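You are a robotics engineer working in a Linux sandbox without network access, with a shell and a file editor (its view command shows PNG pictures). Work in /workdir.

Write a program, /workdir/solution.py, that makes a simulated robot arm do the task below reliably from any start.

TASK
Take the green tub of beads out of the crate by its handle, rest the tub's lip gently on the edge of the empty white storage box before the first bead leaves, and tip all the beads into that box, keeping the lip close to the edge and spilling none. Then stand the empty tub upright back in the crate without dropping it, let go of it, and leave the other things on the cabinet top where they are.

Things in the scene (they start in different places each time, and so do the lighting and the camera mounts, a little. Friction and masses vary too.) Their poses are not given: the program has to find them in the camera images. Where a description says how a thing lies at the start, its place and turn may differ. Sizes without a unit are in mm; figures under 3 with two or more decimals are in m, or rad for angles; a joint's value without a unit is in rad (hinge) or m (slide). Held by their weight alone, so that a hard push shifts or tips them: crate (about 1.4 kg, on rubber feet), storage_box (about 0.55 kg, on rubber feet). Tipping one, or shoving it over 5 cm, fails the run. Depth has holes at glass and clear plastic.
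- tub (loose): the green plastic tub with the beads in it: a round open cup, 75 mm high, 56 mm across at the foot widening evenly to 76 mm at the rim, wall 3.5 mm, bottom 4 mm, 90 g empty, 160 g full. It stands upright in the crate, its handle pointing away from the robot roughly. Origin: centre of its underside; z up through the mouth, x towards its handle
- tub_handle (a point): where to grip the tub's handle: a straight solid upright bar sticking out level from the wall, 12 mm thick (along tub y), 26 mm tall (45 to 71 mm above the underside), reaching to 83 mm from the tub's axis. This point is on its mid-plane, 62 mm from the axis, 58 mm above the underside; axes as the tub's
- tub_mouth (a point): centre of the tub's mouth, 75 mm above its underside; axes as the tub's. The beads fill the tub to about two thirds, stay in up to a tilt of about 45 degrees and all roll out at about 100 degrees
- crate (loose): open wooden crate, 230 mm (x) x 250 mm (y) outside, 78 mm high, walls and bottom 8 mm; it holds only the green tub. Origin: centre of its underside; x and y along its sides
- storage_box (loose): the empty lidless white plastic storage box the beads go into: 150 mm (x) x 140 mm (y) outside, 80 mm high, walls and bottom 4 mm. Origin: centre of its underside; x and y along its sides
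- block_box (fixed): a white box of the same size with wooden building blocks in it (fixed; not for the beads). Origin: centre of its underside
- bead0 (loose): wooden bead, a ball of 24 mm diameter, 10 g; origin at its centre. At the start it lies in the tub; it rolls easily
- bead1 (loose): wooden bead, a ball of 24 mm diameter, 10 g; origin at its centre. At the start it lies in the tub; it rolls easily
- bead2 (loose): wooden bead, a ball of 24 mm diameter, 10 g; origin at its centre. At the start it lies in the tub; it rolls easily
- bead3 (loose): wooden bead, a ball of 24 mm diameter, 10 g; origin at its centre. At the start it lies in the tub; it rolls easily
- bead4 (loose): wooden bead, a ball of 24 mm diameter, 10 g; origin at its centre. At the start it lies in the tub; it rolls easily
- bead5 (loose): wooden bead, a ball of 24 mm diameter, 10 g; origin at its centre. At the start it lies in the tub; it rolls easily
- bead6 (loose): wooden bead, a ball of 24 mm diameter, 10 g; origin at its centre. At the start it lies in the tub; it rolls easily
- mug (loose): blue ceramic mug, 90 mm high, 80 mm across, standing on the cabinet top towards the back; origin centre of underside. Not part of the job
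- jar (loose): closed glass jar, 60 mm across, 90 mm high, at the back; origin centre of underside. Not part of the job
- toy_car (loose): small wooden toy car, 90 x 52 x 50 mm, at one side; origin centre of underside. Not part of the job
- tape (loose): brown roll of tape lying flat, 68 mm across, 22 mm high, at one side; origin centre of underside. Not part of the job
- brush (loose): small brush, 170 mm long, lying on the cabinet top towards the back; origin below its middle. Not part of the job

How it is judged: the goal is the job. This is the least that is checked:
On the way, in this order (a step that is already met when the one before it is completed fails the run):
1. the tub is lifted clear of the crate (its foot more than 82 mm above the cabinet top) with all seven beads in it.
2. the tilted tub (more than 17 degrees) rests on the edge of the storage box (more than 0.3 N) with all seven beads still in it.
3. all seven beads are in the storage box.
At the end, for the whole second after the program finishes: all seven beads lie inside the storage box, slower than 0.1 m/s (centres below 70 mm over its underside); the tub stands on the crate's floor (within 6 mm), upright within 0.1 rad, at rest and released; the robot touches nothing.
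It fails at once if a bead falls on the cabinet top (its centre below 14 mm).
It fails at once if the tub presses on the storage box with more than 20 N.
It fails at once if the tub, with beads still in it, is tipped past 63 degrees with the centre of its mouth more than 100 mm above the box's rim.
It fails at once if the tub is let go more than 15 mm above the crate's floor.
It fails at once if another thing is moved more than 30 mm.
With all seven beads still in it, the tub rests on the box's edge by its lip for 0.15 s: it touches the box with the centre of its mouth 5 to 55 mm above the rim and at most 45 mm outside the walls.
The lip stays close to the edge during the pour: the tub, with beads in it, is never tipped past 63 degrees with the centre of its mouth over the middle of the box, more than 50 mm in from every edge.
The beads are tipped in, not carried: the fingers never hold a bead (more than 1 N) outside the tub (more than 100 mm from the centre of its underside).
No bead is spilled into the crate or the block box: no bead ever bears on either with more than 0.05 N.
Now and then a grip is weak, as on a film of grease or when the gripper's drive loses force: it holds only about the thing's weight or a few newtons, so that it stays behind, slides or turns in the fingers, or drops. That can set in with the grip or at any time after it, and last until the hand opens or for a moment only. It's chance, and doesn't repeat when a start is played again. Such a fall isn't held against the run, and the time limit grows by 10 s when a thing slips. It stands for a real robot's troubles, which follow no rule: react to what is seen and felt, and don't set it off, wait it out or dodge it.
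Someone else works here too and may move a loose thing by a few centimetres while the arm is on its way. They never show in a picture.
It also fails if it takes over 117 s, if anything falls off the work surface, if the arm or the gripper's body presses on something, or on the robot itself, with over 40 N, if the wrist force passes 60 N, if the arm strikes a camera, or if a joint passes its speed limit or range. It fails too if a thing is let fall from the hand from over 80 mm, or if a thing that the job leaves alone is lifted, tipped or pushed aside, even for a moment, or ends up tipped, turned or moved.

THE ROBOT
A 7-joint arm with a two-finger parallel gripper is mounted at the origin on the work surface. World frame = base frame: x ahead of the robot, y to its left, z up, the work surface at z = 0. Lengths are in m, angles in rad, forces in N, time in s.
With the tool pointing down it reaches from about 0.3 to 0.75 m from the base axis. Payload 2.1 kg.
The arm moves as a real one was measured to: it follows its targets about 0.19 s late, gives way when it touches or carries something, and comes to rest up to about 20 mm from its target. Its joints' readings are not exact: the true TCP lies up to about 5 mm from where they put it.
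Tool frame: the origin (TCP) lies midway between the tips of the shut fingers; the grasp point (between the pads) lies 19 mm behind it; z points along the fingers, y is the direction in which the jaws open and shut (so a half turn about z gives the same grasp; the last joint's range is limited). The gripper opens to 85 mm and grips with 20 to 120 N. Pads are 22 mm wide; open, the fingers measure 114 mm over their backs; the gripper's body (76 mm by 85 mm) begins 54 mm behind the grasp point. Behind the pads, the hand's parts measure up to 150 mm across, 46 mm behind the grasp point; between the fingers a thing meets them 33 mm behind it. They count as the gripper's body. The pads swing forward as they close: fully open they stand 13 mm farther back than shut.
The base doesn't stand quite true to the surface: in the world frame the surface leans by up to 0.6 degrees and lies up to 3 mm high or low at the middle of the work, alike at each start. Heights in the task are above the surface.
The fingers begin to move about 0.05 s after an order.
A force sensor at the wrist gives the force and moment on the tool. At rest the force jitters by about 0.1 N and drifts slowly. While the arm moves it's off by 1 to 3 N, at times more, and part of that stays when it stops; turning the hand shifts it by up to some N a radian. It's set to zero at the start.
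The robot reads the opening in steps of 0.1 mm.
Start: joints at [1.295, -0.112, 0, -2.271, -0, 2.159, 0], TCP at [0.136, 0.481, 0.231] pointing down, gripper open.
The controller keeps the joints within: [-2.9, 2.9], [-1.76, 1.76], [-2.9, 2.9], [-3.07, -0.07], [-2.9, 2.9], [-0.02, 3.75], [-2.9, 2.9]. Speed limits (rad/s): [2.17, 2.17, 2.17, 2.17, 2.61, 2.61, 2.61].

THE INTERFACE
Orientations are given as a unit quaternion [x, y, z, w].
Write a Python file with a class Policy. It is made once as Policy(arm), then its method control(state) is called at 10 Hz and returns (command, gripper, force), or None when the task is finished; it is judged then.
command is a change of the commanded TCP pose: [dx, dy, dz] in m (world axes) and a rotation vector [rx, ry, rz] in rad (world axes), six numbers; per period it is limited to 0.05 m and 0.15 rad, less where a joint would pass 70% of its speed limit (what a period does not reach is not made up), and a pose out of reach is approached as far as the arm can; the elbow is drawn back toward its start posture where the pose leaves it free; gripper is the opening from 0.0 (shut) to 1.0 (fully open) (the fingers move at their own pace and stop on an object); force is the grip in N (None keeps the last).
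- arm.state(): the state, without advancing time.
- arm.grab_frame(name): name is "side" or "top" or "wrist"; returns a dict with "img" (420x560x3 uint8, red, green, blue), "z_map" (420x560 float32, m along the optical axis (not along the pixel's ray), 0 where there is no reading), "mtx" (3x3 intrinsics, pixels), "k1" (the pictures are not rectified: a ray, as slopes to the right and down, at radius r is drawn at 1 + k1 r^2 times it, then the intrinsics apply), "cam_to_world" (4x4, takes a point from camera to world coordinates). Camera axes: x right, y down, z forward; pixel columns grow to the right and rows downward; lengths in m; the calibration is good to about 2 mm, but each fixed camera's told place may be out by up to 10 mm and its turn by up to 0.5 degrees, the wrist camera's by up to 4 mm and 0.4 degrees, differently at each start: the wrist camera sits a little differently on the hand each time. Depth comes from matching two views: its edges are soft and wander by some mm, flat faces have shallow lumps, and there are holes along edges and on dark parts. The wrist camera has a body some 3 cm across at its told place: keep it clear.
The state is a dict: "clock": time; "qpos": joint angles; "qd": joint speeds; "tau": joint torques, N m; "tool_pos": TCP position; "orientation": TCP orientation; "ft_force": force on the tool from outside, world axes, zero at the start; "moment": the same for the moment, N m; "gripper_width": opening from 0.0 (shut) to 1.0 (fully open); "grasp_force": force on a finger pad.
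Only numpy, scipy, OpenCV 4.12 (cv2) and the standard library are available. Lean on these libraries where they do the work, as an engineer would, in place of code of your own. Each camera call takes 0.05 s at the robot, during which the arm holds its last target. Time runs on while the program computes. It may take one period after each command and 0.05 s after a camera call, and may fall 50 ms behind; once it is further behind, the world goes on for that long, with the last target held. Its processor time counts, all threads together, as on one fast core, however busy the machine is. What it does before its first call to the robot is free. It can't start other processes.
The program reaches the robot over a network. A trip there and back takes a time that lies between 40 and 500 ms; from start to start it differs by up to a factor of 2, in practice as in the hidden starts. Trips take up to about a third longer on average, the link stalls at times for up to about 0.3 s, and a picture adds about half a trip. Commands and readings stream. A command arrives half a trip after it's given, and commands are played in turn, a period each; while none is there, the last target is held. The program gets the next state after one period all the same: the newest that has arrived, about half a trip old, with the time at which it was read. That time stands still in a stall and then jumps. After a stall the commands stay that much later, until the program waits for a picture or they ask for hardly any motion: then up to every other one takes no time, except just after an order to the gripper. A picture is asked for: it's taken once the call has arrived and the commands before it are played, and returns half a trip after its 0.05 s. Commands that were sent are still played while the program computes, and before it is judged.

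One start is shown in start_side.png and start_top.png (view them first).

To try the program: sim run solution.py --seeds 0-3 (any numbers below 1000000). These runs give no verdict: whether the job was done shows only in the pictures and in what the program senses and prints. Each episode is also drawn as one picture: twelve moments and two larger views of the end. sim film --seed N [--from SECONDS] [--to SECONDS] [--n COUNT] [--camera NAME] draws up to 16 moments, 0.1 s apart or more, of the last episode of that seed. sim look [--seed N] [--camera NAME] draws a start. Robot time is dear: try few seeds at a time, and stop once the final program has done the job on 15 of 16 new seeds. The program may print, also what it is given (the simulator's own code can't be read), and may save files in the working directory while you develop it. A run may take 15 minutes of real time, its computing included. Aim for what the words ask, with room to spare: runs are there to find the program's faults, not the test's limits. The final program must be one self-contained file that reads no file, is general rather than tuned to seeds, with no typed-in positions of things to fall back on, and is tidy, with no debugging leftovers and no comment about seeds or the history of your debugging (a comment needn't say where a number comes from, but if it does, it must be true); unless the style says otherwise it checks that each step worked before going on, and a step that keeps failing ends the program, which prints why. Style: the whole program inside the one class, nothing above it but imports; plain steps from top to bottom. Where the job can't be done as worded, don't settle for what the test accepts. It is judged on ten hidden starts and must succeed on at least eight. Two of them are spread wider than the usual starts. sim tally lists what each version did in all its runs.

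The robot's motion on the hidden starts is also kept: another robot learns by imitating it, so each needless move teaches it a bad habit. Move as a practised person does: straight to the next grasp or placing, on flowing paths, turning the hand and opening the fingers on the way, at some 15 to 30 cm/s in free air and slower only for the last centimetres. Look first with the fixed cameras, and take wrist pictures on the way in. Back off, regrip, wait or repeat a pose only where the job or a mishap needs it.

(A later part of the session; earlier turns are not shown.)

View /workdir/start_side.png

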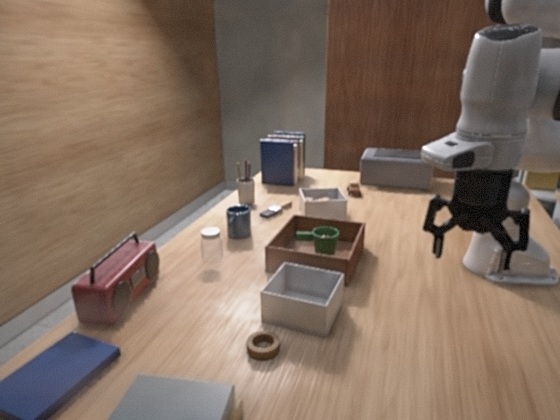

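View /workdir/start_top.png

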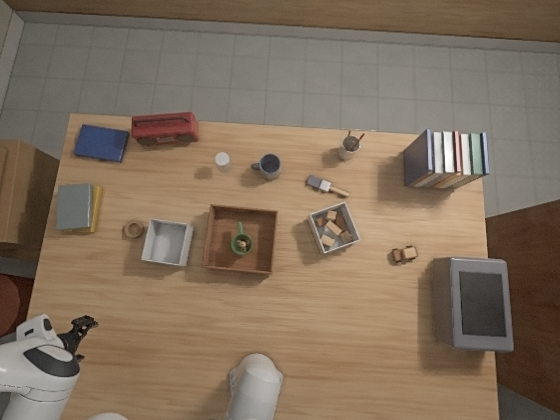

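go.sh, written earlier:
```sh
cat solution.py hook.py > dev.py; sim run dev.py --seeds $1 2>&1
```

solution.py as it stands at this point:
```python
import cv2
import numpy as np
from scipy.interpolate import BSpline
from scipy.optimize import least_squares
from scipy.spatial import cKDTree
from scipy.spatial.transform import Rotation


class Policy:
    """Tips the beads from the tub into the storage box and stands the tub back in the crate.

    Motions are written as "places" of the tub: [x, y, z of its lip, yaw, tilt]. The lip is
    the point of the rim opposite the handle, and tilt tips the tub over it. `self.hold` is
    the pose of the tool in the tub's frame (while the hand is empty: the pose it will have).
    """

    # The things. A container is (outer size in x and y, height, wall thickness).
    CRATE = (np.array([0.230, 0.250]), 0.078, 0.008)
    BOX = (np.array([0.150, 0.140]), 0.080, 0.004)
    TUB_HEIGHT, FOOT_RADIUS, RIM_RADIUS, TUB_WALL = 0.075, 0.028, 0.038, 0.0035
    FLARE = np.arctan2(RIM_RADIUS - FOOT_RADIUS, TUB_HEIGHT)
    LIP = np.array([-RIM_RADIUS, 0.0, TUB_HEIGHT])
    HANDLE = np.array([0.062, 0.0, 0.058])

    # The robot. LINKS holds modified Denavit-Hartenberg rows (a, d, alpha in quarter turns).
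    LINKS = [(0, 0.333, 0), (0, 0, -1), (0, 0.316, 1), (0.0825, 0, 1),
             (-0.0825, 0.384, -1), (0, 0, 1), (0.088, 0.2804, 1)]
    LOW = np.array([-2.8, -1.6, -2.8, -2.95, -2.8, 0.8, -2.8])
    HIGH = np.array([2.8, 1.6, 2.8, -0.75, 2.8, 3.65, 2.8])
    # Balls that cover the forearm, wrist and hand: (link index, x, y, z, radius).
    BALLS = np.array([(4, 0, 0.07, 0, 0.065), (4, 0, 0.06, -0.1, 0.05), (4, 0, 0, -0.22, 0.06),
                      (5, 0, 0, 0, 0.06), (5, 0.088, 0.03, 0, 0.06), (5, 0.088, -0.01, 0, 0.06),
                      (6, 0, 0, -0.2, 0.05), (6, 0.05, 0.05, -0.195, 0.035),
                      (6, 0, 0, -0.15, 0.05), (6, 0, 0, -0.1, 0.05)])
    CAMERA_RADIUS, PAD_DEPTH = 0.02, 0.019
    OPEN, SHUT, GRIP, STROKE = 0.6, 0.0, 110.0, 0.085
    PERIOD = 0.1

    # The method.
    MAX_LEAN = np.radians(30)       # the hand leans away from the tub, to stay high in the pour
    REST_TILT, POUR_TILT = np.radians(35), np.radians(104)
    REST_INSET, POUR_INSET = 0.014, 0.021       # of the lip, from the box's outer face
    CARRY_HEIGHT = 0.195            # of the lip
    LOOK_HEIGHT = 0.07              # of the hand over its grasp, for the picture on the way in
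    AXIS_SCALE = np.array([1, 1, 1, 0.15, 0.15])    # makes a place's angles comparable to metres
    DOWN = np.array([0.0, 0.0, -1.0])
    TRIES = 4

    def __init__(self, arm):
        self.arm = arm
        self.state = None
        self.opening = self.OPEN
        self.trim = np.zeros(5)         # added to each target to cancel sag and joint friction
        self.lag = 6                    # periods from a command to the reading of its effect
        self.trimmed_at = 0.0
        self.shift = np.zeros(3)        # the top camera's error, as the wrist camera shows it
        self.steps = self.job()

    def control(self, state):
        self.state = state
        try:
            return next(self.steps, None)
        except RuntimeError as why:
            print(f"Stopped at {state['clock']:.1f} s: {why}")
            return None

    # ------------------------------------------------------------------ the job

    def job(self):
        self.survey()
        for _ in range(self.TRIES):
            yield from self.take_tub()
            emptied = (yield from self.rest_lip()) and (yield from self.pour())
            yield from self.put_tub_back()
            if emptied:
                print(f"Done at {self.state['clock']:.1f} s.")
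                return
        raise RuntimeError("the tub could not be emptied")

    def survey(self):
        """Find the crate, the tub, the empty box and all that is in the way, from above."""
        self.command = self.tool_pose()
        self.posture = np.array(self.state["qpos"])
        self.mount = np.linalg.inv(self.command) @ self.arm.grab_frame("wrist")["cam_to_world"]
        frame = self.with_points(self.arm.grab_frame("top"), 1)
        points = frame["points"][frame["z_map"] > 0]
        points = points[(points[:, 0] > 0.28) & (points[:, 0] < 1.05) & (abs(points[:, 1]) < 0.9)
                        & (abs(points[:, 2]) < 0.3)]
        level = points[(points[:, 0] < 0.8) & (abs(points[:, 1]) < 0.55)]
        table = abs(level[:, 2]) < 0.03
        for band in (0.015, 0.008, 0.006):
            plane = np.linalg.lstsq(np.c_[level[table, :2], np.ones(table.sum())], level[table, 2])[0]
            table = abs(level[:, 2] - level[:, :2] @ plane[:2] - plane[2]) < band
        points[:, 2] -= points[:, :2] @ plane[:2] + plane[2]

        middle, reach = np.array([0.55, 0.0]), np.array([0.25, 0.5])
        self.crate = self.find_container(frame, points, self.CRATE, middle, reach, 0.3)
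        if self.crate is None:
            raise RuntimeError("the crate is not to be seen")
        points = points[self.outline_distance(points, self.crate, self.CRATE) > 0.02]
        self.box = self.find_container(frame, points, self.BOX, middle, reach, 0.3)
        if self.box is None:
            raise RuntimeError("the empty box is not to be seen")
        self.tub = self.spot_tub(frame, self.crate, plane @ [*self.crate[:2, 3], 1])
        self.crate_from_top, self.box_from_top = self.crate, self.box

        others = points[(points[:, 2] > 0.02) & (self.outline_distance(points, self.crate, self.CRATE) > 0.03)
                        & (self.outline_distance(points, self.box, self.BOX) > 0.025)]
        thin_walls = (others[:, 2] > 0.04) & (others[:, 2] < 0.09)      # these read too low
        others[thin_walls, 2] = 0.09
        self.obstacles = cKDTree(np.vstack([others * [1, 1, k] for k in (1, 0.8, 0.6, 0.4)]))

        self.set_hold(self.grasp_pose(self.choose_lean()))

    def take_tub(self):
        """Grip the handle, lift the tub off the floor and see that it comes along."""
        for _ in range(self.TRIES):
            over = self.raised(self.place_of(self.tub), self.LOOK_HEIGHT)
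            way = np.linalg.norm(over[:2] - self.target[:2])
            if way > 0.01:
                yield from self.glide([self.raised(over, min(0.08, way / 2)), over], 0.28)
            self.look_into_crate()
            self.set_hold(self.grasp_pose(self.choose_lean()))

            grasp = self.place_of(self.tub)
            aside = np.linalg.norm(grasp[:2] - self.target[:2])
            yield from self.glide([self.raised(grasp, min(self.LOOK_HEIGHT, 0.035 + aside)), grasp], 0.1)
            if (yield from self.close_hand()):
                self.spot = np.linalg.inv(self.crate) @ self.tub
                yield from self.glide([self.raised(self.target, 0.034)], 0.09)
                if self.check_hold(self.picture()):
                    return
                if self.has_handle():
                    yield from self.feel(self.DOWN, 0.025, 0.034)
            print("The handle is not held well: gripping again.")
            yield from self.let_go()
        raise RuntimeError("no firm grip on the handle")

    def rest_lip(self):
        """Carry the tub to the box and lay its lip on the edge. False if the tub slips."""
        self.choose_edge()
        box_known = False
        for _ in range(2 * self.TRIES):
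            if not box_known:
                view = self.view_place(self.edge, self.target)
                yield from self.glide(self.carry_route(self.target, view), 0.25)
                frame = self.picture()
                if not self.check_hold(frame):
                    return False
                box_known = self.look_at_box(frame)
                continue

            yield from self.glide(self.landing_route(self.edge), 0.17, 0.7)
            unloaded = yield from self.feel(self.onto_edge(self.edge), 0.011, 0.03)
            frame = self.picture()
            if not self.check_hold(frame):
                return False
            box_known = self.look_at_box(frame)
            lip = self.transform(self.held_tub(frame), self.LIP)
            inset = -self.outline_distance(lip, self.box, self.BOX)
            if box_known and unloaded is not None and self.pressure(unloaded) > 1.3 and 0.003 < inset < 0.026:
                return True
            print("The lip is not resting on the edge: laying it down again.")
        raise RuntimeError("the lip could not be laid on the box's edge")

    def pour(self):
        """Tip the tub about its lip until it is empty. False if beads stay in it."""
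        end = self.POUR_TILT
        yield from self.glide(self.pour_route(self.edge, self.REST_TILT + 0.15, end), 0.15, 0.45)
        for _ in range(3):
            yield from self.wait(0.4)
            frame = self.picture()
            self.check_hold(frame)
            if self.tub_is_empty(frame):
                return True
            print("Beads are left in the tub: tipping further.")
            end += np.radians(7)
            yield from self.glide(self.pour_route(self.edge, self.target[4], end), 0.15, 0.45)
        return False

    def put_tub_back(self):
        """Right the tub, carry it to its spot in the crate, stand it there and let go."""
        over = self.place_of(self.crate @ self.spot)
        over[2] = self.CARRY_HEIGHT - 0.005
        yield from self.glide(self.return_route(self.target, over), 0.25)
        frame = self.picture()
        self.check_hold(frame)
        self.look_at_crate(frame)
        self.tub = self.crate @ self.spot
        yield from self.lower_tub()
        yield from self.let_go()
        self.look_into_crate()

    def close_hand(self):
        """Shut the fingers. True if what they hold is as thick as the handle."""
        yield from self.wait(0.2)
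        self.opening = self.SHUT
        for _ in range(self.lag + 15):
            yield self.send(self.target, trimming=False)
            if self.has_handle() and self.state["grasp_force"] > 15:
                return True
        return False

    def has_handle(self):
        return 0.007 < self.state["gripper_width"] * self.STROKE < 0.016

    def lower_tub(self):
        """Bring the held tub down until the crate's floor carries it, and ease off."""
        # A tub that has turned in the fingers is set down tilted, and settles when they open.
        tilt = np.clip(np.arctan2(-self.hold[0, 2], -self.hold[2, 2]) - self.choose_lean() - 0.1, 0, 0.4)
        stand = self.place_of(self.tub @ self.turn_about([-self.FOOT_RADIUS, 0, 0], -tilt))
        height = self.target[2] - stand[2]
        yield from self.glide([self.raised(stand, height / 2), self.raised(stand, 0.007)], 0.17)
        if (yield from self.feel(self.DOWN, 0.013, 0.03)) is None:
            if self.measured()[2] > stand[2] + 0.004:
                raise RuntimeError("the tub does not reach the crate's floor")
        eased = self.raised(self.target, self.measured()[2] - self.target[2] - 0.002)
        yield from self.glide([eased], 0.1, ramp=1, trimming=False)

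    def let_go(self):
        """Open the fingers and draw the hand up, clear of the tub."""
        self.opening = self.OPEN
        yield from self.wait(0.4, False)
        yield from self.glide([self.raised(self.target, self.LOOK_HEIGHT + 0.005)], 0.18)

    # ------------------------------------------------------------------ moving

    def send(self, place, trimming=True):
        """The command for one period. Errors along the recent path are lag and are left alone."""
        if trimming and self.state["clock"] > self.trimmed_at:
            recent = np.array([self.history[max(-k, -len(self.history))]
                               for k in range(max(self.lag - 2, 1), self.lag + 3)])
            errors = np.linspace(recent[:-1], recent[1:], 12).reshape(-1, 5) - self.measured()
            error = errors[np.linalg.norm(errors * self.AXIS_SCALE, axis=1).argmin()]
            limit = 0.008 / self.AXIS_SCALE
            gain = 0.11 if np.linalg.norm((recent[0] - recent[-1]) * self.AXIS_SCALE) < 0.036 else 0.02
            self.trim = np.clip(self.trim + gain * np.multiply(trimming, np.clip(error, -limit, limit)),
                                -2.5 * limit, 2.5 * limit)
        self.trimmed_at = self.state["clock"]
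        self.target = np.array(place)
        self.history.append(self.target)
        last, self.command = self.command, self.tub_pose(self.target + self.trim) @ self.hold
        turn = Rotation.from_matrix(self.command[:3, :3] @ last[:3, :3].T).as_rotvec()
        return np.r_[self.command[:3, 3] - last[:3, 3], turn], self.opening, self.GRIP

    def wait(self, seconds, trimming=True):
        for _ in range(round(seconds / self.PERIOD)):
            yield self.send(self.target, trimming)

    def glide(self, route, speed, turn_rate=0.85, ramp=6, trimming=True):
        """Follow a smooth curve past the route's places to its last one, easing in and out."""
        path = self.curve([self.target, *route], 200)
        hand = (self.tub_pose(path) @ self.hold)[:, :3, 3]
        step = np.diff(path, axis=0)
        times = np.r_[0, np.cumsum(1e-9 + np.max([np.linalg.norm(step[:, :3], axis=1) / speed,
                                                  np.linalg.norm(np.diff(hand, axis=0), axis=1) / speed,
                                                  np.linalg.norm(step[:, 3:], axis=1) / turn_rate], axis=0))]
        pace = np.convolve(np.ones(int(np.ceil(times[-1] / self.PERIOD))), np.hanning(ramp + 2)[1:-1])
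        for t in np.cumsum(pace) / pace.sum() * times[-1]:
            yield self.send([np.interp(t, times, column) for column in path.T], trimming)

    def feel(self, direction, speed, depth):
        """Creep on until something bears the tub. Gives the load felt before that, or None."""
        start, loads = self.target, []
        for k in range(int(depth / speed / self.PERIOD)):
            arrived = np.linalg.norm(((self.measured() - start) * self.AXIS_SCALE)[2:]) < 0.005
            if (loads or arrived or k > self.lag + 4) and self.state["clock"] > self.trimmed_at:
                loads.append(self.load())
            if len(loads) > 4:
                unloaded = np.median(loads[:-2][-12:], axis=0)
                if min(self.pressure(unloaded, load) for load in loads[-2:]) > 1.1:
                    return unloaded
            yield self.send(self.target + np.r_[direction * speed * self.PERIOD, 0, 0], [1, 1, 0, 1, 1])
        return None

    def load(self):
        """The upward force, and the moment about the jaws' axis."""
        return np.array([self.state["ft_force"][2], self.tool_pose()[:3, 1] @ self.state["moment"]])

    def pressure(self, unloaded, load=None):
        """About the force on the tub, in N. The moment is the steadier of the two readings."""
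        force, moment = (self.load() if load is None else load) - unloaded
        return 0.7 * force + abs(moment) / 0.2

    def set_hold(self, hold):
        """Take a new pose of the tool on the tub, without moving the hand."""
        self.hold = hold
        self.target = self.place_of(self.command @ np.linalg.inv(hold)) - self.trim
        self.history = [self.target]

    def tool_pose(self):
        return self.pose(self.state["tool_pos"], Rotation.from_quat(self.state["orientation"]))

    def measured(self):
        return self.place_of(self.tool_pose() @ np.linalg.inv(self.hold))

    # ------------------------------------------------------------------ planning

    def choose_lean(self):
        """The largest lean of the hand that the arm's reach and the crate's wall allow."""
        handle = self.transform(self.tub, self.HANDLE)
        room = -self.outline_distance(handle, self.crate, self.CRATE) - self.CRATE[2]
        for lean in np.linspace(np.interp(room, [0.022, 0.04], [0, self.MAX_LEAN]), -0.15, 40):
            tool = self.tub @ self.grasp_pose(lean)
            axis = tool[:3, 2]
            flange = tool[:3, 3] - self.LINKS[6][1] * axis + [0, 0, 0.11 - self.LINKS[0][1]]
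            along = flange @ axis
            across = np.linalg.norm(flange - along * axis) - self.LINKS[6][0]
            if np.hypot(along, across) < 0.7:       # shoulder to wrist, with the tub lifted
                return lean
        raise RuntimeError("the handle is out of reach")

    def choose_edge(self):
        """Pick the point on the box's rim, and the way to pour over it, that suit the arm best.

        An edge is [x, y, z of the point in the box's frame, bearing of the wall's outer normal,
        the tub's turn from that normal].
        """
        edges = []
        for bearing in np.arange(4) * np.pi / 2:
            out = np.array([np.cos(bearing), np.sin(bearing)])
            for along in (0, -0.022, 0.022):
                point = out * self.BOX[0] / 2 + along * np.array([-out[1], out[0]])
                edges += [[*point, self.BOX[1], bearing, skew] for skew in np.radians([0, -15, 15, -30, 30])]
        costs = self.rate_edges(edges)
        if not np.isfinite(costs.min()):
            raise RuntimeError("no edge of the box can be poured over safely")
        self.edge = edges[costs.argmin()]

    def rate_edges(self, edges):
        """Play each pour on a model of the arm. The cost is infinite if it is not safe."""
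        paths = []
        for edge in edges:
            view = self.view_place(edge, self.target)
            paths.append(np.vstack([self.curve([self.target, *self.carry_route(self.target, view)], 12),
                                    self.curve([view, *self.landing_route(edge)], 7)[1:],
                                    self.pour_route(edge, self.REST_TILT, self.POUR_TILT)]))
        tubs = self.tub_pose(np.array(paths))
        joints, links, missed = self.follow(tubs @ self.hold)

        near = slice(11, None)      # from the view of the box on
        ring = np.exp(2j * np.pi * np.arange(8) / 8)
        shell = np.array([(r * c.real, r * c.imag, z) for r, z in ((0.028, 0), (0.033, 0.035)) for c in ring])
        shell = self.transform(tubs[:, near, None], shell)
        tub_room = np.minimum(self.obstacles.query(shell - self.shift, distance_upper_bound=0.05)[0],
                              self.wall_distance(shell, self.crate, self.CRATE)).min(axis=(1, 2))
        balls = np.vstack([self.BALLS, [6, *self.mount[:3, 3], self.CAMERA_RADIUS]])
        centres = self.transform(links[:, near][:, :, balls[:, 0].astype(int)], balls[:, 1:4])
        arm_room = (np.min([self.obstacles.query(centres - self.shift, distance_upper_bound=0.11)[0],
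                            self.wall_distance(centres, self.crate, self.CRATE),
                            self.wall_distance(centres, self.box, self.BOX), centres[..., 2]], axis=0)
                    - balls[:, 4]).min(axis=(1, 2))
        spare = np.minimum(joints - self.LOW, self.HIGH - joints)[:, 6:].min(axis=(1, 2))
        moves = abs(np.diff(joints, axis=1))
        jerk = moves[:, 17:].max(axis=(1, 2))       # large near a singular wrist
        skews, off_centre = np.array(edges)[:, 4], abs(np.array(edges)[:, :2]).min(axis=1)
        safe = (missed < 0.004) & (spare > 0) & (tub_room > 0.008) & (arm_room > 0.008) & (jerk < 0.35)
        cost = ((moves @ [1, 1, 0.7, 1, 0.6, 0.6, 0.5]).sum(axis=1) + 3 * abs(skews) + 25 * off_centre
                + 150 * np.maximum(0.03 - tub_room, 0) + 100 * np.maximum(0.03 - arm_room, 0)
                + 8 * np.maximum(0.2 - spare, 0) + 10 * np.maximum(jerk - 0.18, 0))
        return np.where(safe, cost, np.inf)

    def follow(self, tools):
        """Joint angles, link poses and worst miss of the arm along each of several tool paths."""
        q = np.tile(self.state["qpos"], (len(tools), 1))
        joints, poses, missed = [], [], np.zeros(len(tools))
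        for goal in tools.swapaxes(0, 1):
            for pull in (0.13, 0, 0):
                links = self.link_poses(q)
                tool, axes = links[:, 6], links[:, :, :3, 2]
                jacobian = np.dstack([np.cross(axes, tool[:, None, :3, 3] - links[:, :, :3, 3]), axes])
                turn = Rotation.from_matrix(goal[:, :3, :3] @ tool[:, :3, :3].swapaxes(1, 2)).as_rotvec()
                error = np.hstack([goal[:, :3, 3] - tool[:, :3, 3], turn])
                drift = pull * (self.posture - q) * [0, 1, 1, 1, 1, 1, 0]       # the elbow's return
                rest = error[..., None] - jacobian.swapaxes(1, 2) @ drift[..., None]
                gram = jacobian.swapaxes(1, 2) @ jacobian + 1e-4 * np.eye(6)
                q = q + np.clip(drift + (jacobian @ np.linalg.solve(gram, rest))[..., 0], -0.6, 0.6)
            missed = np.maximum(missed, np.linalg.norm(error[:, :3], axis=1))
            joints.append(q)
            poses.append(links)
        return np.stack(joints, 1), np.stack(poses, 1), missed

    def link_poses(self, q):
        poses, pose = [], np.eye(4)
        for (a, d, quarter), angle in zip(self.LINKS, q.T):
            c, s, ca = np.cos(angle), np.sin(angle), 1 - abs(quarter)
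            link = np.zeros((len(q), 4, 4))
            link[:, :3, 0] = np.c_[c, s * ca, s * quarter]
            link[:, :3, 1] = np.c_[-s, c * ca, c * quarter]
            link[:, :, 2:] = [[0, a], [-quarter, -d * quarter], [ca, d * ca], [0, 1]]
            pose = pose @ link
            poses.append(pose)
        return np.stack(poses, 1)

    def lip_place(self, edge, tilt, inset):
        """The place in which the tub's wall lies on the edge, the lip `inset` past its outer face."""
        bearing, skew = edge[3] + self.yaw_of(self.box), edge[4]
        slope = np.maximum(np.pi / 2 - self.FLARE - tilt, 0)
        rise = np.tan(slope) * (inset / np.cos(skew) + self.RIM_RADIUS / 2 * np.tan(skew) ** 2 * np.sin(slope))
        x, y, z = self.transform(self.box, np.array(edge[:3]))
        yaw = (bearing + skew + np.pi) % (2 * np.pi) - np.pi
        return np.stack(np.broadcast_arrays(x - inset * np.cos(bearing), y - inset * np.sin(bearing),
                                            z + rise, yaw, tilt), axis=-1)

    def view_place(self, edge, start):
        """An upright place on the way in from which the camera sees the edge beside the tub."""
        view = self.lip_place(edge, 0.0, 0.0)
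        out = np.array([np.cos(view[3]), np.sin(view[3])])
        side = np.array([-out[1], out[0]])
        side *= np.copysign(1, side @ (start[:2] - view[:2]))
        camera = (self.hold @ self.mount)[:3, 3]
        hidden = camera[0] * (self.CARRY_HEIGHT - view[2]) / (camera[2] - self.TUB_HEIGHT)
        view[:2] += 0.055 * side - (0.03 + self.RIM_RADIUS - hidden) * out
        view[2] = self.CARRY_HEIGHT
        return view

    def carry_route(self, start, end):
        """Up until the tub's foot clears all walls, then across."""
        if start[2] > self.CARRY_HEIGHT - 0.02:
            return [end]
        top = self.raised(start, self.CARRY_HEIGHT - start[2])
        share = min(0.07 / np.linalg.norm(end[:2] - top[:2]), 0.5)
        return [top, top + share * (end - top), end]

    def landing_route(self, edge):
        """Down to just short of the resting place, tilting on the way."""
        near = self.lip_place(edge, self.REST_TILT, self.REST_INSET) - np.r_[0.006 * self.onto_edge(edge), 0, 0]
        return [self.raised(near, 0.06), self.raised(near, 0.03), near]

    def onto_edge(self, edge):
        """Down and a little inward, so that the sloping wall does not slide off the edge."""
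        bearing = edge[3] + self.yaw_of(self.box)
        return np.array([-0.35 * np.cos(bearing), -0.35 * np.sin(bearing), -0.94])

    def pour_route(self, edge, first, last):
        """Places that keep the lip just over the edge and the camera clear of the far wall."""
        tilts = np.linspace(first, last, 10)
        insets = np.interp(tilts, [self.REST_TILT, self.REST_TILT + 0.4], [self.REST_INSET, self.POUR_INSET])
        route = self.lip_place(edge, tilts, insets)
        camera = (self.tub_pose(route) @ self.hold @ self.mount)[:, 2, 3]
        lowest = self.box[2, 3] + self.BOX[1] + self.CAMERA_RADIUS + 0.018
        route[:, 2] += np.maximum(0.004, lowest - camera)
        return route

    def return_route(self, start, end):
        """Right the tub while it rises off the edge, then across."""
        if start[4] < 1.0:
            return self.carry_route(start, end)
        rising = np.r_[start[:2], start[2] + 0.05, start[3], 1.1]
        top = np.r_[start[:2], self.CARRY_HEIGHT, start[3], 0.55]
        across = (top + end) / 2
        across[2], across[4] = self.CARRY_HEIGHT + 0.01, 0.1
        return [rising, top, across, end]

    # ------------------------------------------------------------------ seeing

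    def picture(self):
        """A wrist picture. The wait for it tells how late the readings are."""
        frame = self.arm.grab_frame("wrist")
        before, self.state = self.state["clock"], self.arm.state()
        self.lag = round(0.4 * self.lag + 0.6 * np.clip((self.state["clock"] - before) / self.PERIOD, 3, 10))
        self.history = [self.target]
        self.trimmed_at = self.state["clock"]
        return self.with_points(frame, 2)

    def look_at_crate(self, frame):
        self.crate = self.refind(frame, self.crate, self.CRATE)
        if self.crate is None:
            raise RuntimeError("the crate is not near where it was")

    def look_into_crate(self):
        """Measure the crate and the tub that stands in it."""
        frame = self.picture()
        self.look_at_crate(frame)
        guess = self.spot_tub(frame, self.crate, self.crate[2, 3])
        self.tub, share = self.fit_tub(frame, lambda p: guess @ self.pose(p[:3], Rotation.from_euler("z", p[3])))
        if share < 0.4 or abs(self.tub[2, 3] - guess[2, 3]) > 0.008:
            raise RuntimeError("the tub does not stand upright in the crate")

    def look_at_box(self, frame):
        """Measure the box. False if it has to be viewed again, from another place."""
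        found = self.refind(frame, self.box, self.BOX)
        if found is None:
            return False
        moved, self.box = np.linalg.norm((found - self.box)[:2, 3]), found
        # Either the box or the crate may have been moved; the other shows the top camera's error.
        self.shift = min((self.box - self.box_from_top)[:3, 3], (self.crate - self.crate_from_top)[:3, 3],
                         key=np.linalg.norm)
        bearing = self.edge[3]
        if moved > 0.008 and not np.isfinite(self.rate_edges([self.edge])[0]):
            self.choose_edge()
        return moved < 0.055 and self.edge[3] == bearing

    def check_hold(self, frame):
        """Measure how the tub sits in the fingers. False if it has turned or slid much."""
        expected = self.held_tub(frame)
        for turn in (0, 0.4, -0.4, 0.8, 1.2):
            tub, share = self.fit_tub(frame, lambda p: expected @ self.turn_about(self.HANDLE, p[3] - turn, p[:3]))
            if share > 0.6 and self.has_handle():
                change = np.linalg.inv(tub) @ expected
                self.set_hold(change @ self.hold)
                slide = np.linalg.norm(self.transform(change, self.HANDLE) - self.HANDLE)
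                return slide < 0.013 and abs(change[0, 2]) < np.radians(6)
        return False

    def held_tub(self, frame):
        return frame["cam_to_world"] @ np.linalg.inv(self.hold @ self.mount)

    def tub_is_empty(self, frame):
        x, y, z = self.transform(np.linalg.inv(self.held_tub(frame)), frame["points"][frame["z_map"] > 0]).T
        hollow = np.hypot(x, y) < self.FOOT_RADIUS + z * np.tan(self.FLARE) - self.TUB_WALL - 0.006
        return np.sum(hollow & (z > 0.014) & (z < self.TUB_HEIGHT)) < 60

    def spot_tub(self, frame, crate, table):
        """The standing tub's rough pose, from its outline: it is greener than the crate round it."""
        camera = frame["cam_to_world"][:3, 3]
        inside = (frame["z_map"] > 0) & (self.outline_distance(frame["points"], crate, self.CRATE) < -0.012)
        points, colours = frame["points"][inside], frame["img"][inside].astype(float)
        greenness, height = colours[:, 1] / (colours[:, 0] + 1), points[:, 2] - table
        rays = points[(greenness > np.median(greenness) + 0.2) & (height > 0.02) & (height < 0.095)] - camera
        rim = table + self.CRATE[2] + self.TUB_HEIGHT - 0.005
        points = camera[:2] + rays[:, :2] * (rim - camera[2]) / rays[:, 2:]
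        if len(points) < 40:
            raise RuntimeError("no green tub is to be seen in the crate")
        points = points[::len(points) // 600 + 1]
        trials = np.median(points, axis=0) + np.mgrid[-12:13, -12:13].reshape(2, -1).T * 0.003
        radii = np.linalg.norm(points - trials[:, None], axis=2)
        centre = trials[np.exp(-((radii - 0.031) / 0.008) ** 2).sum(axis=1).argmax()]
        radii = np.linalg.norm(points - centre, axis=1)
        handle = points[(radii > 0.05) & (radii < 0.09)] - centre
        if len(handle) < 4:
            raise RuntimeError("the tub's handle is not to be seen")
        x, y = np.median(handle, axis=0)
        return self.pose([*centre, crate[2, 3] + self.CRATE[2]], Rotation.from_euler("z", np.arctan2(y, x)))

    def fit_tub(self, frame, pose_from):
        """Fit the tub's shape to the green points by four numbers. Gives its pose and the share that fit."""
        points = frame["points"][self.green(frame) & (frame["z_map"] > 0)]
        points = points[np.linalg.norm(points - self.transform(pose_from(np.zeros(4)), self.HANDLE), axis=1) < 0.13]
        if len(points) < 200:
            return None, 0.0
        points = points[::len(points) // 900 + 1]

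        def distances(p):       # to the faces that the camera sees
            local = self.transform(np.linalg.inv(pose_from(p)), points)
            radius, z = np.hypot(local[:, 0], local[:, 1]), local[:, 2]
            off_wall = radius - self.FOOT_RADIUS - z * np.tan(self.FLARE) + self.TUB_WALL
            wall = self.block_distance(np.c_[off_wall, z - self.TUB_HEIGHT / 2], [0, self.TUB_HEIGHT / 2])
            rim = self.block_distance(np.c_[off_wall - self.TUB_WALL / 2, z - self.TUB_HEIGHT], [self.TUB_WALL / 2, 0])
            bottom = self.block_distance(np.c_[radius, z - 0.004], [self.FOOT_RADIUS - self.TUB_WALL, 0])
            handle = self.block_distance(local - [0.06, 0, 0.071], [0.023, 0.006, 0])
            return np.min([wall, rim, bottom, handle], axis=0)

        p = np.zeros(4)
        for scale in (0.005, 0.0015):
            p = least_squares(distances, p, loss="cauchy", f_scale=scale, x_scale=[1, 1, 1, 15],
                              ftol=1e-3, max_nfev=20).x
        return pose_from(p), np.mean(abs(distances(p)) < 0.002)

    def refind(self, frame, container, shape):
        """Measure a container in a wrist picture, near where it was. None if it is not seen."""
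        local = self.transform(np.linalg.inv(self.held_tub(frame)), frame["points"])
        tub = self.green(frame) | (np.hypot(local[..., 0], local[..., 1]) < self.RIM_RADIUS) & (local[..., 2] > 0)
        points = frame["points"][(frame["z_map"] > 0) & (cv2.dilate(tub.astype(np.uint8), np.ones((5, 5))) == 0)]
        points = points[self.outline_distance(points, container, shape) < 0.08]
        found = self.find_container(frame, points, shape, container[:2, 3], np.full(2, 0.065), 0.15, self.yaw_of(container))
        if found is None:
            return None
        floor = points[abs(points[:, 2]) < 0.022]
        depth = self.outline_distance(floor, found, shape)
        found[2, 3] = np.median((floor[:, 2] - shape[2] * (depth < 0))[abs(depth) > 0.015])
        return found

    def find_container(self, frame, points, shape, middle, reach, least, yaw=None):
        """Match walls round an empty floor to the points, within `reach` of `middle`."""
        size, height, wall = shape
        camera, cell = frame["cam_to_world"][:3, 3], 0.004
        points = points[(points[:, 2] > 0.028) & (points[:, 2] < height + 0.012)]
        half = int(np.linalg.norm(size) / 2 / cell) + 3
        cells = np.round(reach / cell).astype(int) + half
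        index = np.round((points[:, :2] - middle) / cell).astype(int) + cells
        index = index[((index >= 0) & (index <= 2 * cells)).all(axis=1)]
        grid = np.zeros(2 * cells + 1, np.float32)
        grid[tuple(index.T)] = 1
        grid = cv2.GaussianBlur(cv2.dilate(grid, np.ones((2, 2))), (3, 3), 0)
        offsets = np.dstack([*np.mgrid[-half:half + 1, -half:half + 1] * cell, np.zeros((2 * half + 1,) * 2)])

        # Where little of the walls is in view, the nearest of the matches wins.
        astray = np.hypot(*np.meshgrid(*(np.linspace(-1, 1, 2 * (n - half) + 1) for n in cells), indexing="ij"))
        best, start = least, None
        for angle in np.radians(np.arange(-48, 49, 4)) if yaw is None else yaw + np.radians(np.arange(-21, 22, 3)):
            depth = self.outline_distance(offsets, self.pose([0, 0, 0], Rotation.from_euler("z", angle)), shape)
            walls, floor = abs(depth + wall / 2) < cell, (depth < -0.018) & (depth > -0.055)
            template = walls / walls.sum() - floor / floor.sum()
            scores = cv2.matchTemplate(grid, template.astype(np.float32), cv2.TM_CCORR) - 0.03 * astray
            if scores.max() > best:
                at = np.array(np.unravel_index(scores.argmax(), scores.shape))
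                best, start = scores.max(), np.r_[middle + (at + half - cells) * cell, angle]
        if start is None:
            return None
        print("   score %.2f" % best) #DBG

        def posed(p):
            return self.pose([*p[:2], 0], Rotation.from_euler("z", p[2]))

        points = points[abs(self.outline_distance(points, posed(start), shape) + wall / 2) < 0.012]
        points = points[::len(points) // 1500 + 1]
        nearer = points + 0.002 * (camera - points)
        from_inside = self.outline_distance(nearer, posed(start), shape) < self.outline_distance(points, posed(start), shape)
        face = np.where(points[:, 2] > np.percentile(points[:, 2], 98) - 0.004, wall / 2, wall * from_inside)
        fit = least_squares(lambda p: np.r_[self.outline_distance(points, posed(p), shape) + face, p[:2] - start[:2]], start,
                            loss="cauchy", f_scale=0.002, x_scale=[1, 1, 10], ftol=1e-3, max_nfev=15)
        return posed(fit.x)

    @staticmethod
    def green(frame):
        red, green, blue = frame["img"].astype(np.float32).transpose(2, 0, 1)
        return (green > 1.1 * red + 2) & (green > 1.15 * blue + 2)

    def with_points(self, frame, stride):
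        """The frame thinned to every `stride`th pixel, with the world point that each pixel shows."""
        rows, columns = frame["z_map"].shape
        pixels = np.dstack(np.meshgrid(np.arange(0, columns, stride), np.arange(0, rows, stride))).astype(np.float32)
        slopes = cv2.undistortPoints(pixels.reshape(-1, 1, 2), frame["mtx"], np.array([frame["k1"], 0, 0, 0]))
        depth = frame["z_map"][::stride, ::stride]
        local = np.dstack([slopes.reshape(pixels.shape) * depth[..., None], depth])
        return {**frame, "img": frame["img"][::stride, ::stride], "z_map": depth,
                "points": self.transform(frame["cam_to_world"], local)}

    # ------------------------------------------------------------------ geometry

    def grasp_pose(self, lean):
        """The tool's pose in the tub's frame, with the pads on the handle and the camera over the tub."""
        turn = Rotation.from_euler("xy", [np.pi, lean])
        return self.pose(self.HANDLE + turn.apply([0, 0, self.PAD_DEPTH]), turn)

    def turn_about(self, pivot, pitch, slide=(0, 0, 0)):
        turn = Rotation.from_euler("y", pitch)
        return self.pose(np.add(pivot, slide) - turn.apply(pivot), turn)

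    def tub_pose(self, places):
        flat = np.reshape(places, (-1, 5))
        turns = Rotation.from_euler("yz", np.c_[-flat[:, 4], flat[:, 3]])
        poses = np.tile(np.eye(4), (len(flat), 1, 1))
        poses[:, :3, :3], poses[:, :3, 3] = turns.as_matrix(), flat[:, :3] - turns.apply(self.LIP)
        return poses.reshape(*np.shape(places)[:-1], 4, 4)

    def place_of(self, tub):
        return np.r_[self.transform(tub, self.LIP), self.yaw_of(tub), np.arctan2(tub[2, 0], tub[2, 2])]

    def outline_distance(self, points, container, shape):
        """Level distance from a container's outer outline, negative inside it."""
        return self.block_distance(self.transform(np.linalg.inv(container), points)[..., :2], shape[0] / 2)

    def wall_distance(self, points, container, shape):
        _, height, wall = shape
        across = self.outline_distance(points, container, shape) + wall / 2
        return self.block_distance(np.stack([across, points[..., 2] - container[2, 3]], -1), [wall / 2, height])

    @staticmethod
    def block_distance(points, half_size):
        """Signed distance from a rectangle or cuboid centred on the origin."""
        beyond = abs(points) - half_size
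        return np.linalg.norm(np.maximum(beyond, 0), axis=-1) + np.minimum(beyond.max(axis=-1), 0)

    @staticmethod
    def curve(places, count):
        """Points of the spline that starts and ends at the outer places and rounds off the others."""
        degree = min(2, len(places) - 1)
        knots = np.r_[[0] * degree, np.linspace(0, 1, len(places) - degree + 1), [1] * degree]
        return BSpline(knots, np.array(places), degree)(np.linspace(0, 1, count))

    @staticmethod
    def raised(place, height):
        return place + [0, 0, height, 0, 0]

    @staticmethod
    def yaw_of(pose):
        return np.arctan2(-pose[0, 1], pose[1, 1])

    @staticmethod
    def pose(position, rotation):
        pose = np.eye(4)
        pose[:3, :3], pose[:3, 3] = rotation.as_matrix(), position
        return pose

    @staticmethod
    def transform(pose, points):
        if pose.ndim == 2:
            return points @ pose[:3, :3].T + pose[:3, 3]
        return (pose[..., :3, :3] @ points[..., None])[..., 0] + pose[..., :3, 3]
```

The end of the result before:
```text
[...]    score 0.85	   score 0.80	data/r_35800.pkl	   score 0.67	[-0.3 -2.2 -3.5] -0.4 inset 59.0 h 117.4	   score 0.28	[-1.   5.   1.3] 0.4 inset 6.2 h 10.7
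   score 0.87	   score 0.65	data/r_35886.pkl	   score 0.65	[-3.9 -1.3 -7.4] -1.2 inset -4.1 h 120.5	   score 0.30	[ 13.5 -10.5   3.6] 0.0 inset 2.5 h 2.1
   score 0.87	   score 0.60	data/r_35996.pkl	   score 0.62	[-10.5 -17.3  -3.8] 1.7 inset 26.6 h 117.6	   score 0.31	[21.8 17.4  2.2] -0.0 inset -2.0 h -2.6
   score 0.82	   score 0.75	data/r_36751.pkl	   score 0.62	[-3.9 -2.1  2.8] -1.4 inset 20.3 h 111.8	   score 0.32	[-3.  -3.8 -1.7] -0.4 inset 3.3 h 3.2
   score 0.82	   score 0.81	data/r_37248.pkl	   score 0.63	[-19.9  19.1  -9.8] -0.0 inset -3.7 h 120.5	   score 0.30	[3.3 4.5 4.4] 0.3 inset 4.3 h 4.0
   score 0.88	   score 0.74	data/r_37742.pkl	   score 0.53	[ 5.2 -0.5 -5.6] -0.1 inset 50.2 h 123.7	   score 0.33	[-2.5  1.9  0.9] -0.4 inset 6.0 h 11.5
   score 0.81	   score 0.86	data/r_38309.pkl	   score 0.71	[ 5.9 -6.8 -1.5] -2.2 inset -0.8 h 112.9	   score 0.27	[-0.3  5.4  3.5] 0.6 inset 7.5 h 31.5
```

```bash
cd /workdir; sed -i 's/0.014, 0.021/0.016, 0.021/; /#DBG/d' solution.py; sh go.sh 10-17 | grep -v -e drawn
```

```text
seed 10: ran (29.74 s, 0.44 s of it while the program computed)
  peaks (forces smoothed over 0.04 s; joint_speed as a share of its limit): {'wrist_N': 4.49, 'joint_speed': 0.56}
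  printed:
    0.0 k0 survey crate [ 482.7 -295.8    0.    -3.3] box [439.4  23.2   0.    3.3] tub [ 467.4 -287.2    8.   -23.6] lean 30
    5.1 k38 crate [ 480.8 -310.5  -10.4   -4.1] tub [ 466.4 -302.7   -2.2  -22.1] lag 6
    8.8 k70 hold True [61.3  3.1 62.7] 31.2 err [  7.8  -4.6 -11.5   0.1   1.3] tilt 2
    8.8 k70 edge [ -0.    -0.07   0.08 270.     0.  ]
    11.6 k91 hold True [61.2  3.1 62.7] 31.0 err [-6.8 -3.5  0.4  1.9 -0.2] tilt -0
    11.6 k91 box True [433.4   8.8 -10.8   3.9] shift [ -1.9 -14.6 -10.4] inset 21.9 lip h 126.5 press None
    14.9 k124 felt True meas below start 4.2 cmd 16.5 err [-2.3 -3.5 12.4 -0.1  0.1]
    15.4 k124 hold True [61.3  3.1 62.6] 31.0 err [-0.7 -5.4  9.7  0.   0.5] tilt 35
    15.4 k124 box True [437.1  12.1  -5.8   3.8] shift [ -2.2 -11.1  -5.8] inset 12.2 lip h 11.9 press (np.float64(4.6), array([3.2415, 0.4612]))
    19.5 k160 hold True [61.2  3.7 62.6] 30.3 err [ 5.9 -2.4 -0.6 -0.2 -0.1] tilt 103
    23.4 k195 hold True [61.3  3.7 62.8] 30.2 err [ 5.1  9.7 -3.6 -1.4  1.5] tilt 1
    26.1 k222 felt True meas below start 6.9 cmd 19.5 err [ 0.4 -1.3 12.6  0.4  0. ]
    28.3 k238 crate [ 481.4 -309.5  -10.9   -4.2] tub [ 468.  -304.5   -2.7  -21.5] lag 5
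    Done at 28.3 s.
    key 38424
seed 11: ran (31.39 s, 0.52 s of it while the program computed)
  peaks (forces smoothed over 0.04 s; joint_speed as a share of its limit): {'wrist_N': 4.84, 'joint_speed': 0.54}
  printed:
    0.0 k0 survey crate [442.6 360.8   0.   -5.3] box [ 469.1 -333.4    0.    -5.7] tub [417.3 351.7   8.    1.2] lean 30
    3.6 k22 crate [461.3 361.5  -5.7  -6. ] tub [435.8 357.1   3.2   3.2] lag 5
    7.5 k54 hold True [61.  -0.4 61.3] 31.9 err [  8.4   5.9 -11.4  -0.2   1.2] tilt 3
    7.5 k54 edge [  0.     0.07   0.08  90.   -30.  ]
    11.5 k87 hold True [61.  -0.6 61.1] 32.0 err [-4.3  5.3 -1.5 -1.8  0. ] tilt 0
    11.5 k87 box True [ 480.8 -333.7   -7.7   -4.4] shift [11.7 -0.3 -7.7] inset -8.9 lip h 121.5 press None
    15.0 k122 felt True meas below start 6.3 cmd 18.6 err [-3.8  5.8 12.3  0.1  0.1]
    15.6 k122 hold True [60.9 -0.7 61.2] 32.1 err [-0.9  7.2  9.6 -0.   0.5] tilt 35
    15.6 k122 box True [ 478.1 -333.4   -6.5   -4.7] shift [ 9.   0.1 -6.5] inset 14.1 lip h 21.2 press (np.float64(4.1), array([3.2931, 0.3578]))
    19.8 k158 hold True [61.1 -0.7 61.1] 31.4 err [8.4 1.9 1.6 0.2 0.2] tilt 104
    24.7 k202 hold True [61.1 -0.5 61.2] 31.6 err [ 2.7 -9.6 -2.4  0.7  1.4] tilt 2
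    27.7 k232 felt True meas below start 7.8 cmd 23.4 err [ 0.7  0.5 15.6 -0.  -0. ]
    29.9 k248 crate [460.9 362.9  -5.5  -6.1] tub [437.2 357.7   2.2   1.2] lag 5
    Done at 29.9 s.
    key 35183
seed 12: ran (31.82 s, 0.38 s of it while the program computed)
  peaks (forces smoothed over 0.04 s; joint_speed as a share of its limit): {'wrist_N': 4.17, 'joint_speed': 0.42}
  printed:
    0.0 k0 survey crate [ 411.2 -324.9    0.    -3.4] box [ 519.3 -109.     0.    -4.6] tub [ 385.  -320.7    8.    -6.7] lean 30
    5.1 k37 crate [ 413.8 -339.7   -3.    -3.7] tub [ 388.3 -339.8    4.9   -4.7] lag 5
    8.8 k68 hold True [60.2  1.1 63.1] 30.8 err [ 6.2 -3.  -9.1  0.2  0.9] tilt 2
    8.8 k68 edge [ 0.    0.07  0.08 90.    0.  ]
    12.0 k94 hold True [60.2  1.2 63.1] 30.8 err [-6.1  1.3 -1.5 -1.7  0.1] tilt 0
    12.0 k94 box True [ 525.3 -114.4    2.2   -4.3] shift [ 6.  -5.4  2.2] inset 7.3 lip h 110.8 press None
    16.1 k135 felt True meas below start 12.3 cmd 24.8 err [-0.9  5.3 12.5 -0.   0.2]
    16.6 k135 hold True [60.2  1.1 63. ] 30.9 err [ 0.9  6.3 11.   0.   0.3] tilt 35
    16.6 k135 box True [ 521.9 -119.3    0.3   -4.8] shift [  2.6 -10.4   0.3] inset 11.7 lip h 11.3 press (np.float64(4.9), array([3.2762, 0.5273]))
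    20.7 k171 hold True [60.3  1.1 63.1] 29.2 err [9.  3.8 1.6 0.  0.1] tilt 102
    25.0 k210 hold True [60.4  1.1 63.4] 29.0 err [-1.  -4.4 -0.8  1.2  0.9] tilt 1
    28.1 k241 felt True meas below start 7.6 cmd 24.7 err [ 0.3 -0.1 17.1 -0.1  0. ]
    30.3 k257 crate [ 414.4 -339.2   -3.8   -3.9] tub [ 389.8 -342.     4.2   -4.5] lag 5
    Done at 30.3 s.
    key 36348
seed 13: ran (29.67 s, 0.38 s of it while the program computed)
  peaks (forces smoothed over 0.04 s; joint_speed as a share of its limit): {'wrist_N': 5.29, 'joint_speed': 0.64}; upsets: ['storage_box was moved 32 mm at 2.5 s']
  printed:
    0.0 k0 survey crate [ 499.5 -168.9    0.    -2. ] box [440.  150.1   0.   -5.4] tub [ 474.5 -160.5    8.    -0.6] lean 30
    4.5 k33 crate [ 486.8 -182.8   -4.5   -3. ] tub [ 465.7 -175.2    3.7   -2.8] lag 5
    8.1 k64 hold True [60.2 -0.8 59.5] 31.2 err [ 7.5 -1.5 -8.   0.1  1.2] tilt 2
    8.1 k64 edge [  0.075   0.      0.08    0.    -30.   ]
    10.7 k84 hold True [60.2 -0.8 59.7] 31.0 err [-0.4 -7.7  0.6  1.6 -0.5] tilt -1
    10.7 k84 box True [414.  108.3  -4.6  -6.1] shift [-12.7 -13.9  -4.5] inset 36.6 lip h 120.3 press None
    14.6 k123 felt True meas below start 5.1 cmd 22.7 err [ 6.6 -1.1 17.6 -0.1  0.4]
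    15.2 k123 hold True [60.2 -0.7 59.6] 31.1 err [ 8.1 -1.  14.9 -0.   0.8] tilt 36
    15.2 k123 box True [413.4 112.6  -1.6  -6. ] shift [-12.7 -13.9  -4.5] inset 13.5 lip h 20.4 press (np.float64(4.2), array([2.6921, 0.4578]))
    19.3 k159 hold True [60.2 -1.3 59.5] 30.3 err [-2.7 -1.4  2.2 -0.1  0. ] tilt 103
    23.0 k191 hold True [60.3 -1.2 59.8] 30.1 err [ 5.3  8.6 -1.2 -0.7  2.3] tilt 2
    26.1 k221 felt True meas below start 6.8 cmd 23.4 err [ 0.8 -1.3 16.6  0.3 -0. ]
    28.2 k237 crate [ 487.  -182.1   -5.2   -3.1] tub [ 467.8 -176.2    2.8   -2.8] lag 6
    Done at 28.2 s.
    key 38205
seed 14: ran (28.1 s, 0.46 s of it while the program computed)
  peaks (forces smoothed over 0.04 s; joint_speed as a share of its limit): {'wrist_N': 4.69, 'joint_speed': 0.45}
  printed:
    0.0 k0 survey crate [485.1 -92.4   0.    4.7] box [ 430.6 -346.5    0.     3.9] tub [465.1 -94.1   8.   12.7] lean 30
    4.2 k31 crate [ 492.3 -107.4   -4.9    4.1] tub [ 469.9 -108.7    3.3   11.5] lag 5
    7.8 k61 hold True [62.3  0.3 62.4] 30.7 err [ 7.8 -0.2 -9.7  0.1  1. ] tilt 2
    7.8 k61 edge [ 0.075  0.     0.08   0.    30.   ]
    9.8 k77 hold True [62.2  0.3 62.4] 30.8 err [-3.6  7.1  2.3 -2.1  0. ] tilt 0
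    9.8 k77 box True [ 436.  -362.7   -4.5    2.8] shift [  7.1 -15.   -4.9] inset 11.7 lip h 122.0 press None
    13.6 k114 felt True meas below start 9.8 cmd 20.7 err [ 4.2  0.6 10.9 -0.   0.4]
    14.0 k114 hold True [62.3  0.2 62.2] 30.8 err [ 5.3  0.5  9.  -0.   0.6] tilt 36
    14.0 k114 box True [ 432.3 -361.    -4.9    2. ] shift [  1.7 -14.6  -4.9] inset 13.3 lip h 20.2 press (np.float64(3.1), array([2.2508, 0.3128]))
    18.1 k150 hold True [62.3 -0.2 62.1] 29.9 err [ 1.   3.2 -1.2  0.2  1.6] tilt 105
    21.7 k180 hold True [62.2 -0.1 62.4] 29.8 err [ 4.1 -8.2  0.7  1.   2.7] tilt 3
    24.6 k209 felt True meas below start 7.0 cmd 22.1 err [ 0.6  0.7 15.1 -0.3 -0. ]
    26.6 k225 crate [ 492.4 -106.5   -5.5    4. ] tub [ 471.5 -109.3    2.6   10.9] lag 5
    Done at 26.6 s.
    key 37765
seed 15: ran (30.76 s, 0.53 s of it while the program computed)
  peaks (forces smoothed over 0.04 s; joint_speed as a share of its limit): {'wrist_N': 6.73, 'joint_speed': 0.42}
  printed:
    0.0 k0 survey crate [441.9 254.3   0.   -4.2] box [ 503.7 -172.6    0.    -2.5] tub [429.4 240.1   8.   -9.8] lean 30
    3.9 k24 crate [448.6 239.2  -0.8  -5.6] tub [435.9 231.2   8.2 -10.9] lag 6
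    7.6 k55 hold True [63.   3.8 62. ] 31.7 err [  8.5   3.6 -10.9  -0.2   1.1] tilt 3
    7.6 k55 edge [ -0.    -0.07   0.08 270.   -15.  ]
    11.3 k84 hold True [62.9  3.7 61.9] 31.7 err [-10.8  -0.4   0.5   1.1   0.5] tilt 0
    11.3 k84 box True [ 493.6 -184.6   -6.7   -2.6] shift [  6.7 -15.1  -0.8] inset 24.3 lip h 122.2 press None
    14.9 k120 felt True meas below start 7.2 cmd 19.6 err [-0.2 -4.2 12.5 -0.1  0.1]
    15.4 k120 hold True [62.9  3.7 61.9] 31.7 err [ 0.5 -5.8 10.   0.   0.4] tilt 35
    15.4 k120 box True [ 500.4 -178.2   -3.    -2.6] shift [-3.3 -5.6 -3. ] inset 9.1 lip h 12.0 press (np.float64(3.1), array([2.4876, 0.2732]))
    19.6 k156 hold True [63.1  4.4 61.8] 30.5 err [ 1.9 -5.9  0.8 -0.2 -0.6] tilt 102
    24.2 k198 hold True [63.1  4.5 62.1] 30.5 err [-1.2  2.1  0.7 -1.2  1. ] tilt 1
    27.2 k228 felt True meas below start 8.4 cmd 24.7 err [ 1.  -2.  16.3  0.4  0.3]
    29.3 k244 crate [448.4 240.5  -0.8  -5.7] tub [437.8 228.1   7.8 -10.5] lag 5
    Done at 29.3 s.
    key 35667
seed 16: ran (30.75 s, 0.46 s of it while the program computed)
  peaks (forces smoothed over 0.04 s; joint_speed as a share of its limit): {'wrist_N': 4.67, 'joint_speed': 0.55}; upsets: ['storage_box was moved 20 mm at 3.3 s']
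  printed:
    0.0 k0 survey crate [ 378.4 -372.6    0.    -1.4] box [449.6 -44.7   0.    3.4] tub [ 360.5 -362.9    8.     9.4] lean 30
    5.0 k38 crate [ 388.  -372.6   -6.    -1.9] tub [ 371.8 -362.9    2.     5.8] lag 5
    8.7 k68 hold True [62.1  1.7 62.1] 30.5 err [  5.9  -0.8 -11.5  -0.1   0.9] tilt 1
    8.7 k68 edge [ -0.    -0.07   0.08 270.     0.  ]
    11.9 k95 hold True [61.9  1.8 61.8] 30.7 err [-3.5 -6.8 -0.6  2.5 -0.4] tilt -0
    11.9 k95 box True [475.8 -54.   -7.8   3.5] shift [ 9.6 -0.1 -6. ] inset -8.3 lip h 121.3 press None
    15.5 k130 felt True meas below start 6.8 cmd 18.6 err [-0.8 -4.3 11.8 -0.1  0.1]
    16.0 k130 hold True [61.9  1.9 61.9] 30.5 err [ 0.3 -5.6  9.9  0.   0.4] tilt 35
    16.0 k130 box True [478.7 -48.4  -2.4   3.9] shift [ 9.6 -0.1 -6. ] inset 10.1 lip h 9.3 press (np.float64(3.6), array([2.5223, 0.3586]))
    20.0 k166 hold True [62.1  1.5 61.8] 29.4 err [ 1.7 -2.6  0.5 -0.2 -0.2] tilt 103
    24.4 k206 hold True [62.   1.4 62. ] 29.6 err [10.5  3.7 -1.  -1.6  0.1] tilt 0
    27.2 k234 felt True meas below start 6.6 cmd 20.8 err [-2.9  1.4 14.2  0.3  0. ]
    29.2 k250 crate [ 387.8 -372.5   -6.9   -1.9] tub [ 370.4 -363.2    1.2    6.3] lag 4
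    Done at 29.2 s.
    key 35363
seed 17: ran (32.82 s, 0.41 s of it while the program computed)
  peaks (forces smoothed over 0.04 s; joint_speed as a share of its limit): {'wrist_N': 6.42, 'joint_speed': 0.48}
  printed:
    0.0 k0 survey crate [489.4 275.3   0.   -0.5] box [ 446.2 -328.3    0.     1.7] tub [481.4 280.1   8.   -0.2] lean 30
    4.0 k23 crate [502.2 260.5  -0.7  -2.3] tub [492.1 267.7   8.2   0.2] lag 6
    8.0 k55 hold True [61.   0.7 62.8] 31.8 err [  9.1   4.4 -11.2  -0.2   1.2] tilt 3
    8.0 k55 edge [ 0.075  0.     0.08   0.    30.   ]
    11.8 k86 hold True [61.   0.7 62.7] 31.9 err [-4.1  6.6  1.4 -1.6  0.2] tilt 0
    11.8 k86 box True [ 457.1 -346.1   -3.5    0.8] shift [ 12.8 -14.8  -0.7] inset 10.9 lip h 119.7 press None
    15.9 k126 felt True meas below start 10.2 cmd 23.8 err [ 5.7  0.1 13.6  0.2  0.5]
    16.6 k126 hold True [61.1  0.7 62.8] 31.7 err [8.2 0.2 9.5 0.2 1. ] tilt 36
    16.6 k126 box True [ 453.3 -344.2   -4.6    0.7] shift [  7.  -15.9  -4.6] inset 11.4 lip h 18.5 press (np.float64(3.7), array([2.5552, 0.3776]))
    20.9 k162 hold True [61.2  1.1 63. ] 30.3 err [-2.2  6.7  2.6  0.6 -0.2] tilt 102
    25.9 k205 hold True [61.1  1.1 63.1] 30.4 err [  3.9 -12.6  -1.    0.4   1.6] tilt 2
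    28.9 k235 felt True meas below start 7.0 cmd 24.7 err [ 0.8  1.7 17.7 -0.4  0. ]
    31.2 k251 crate [502.2 261.6  -0.8  -2.3] tub [493.9 267.9   7.5  -0.9] lag 7
    Done at 31.2 s.
    key 38282
8 run
```

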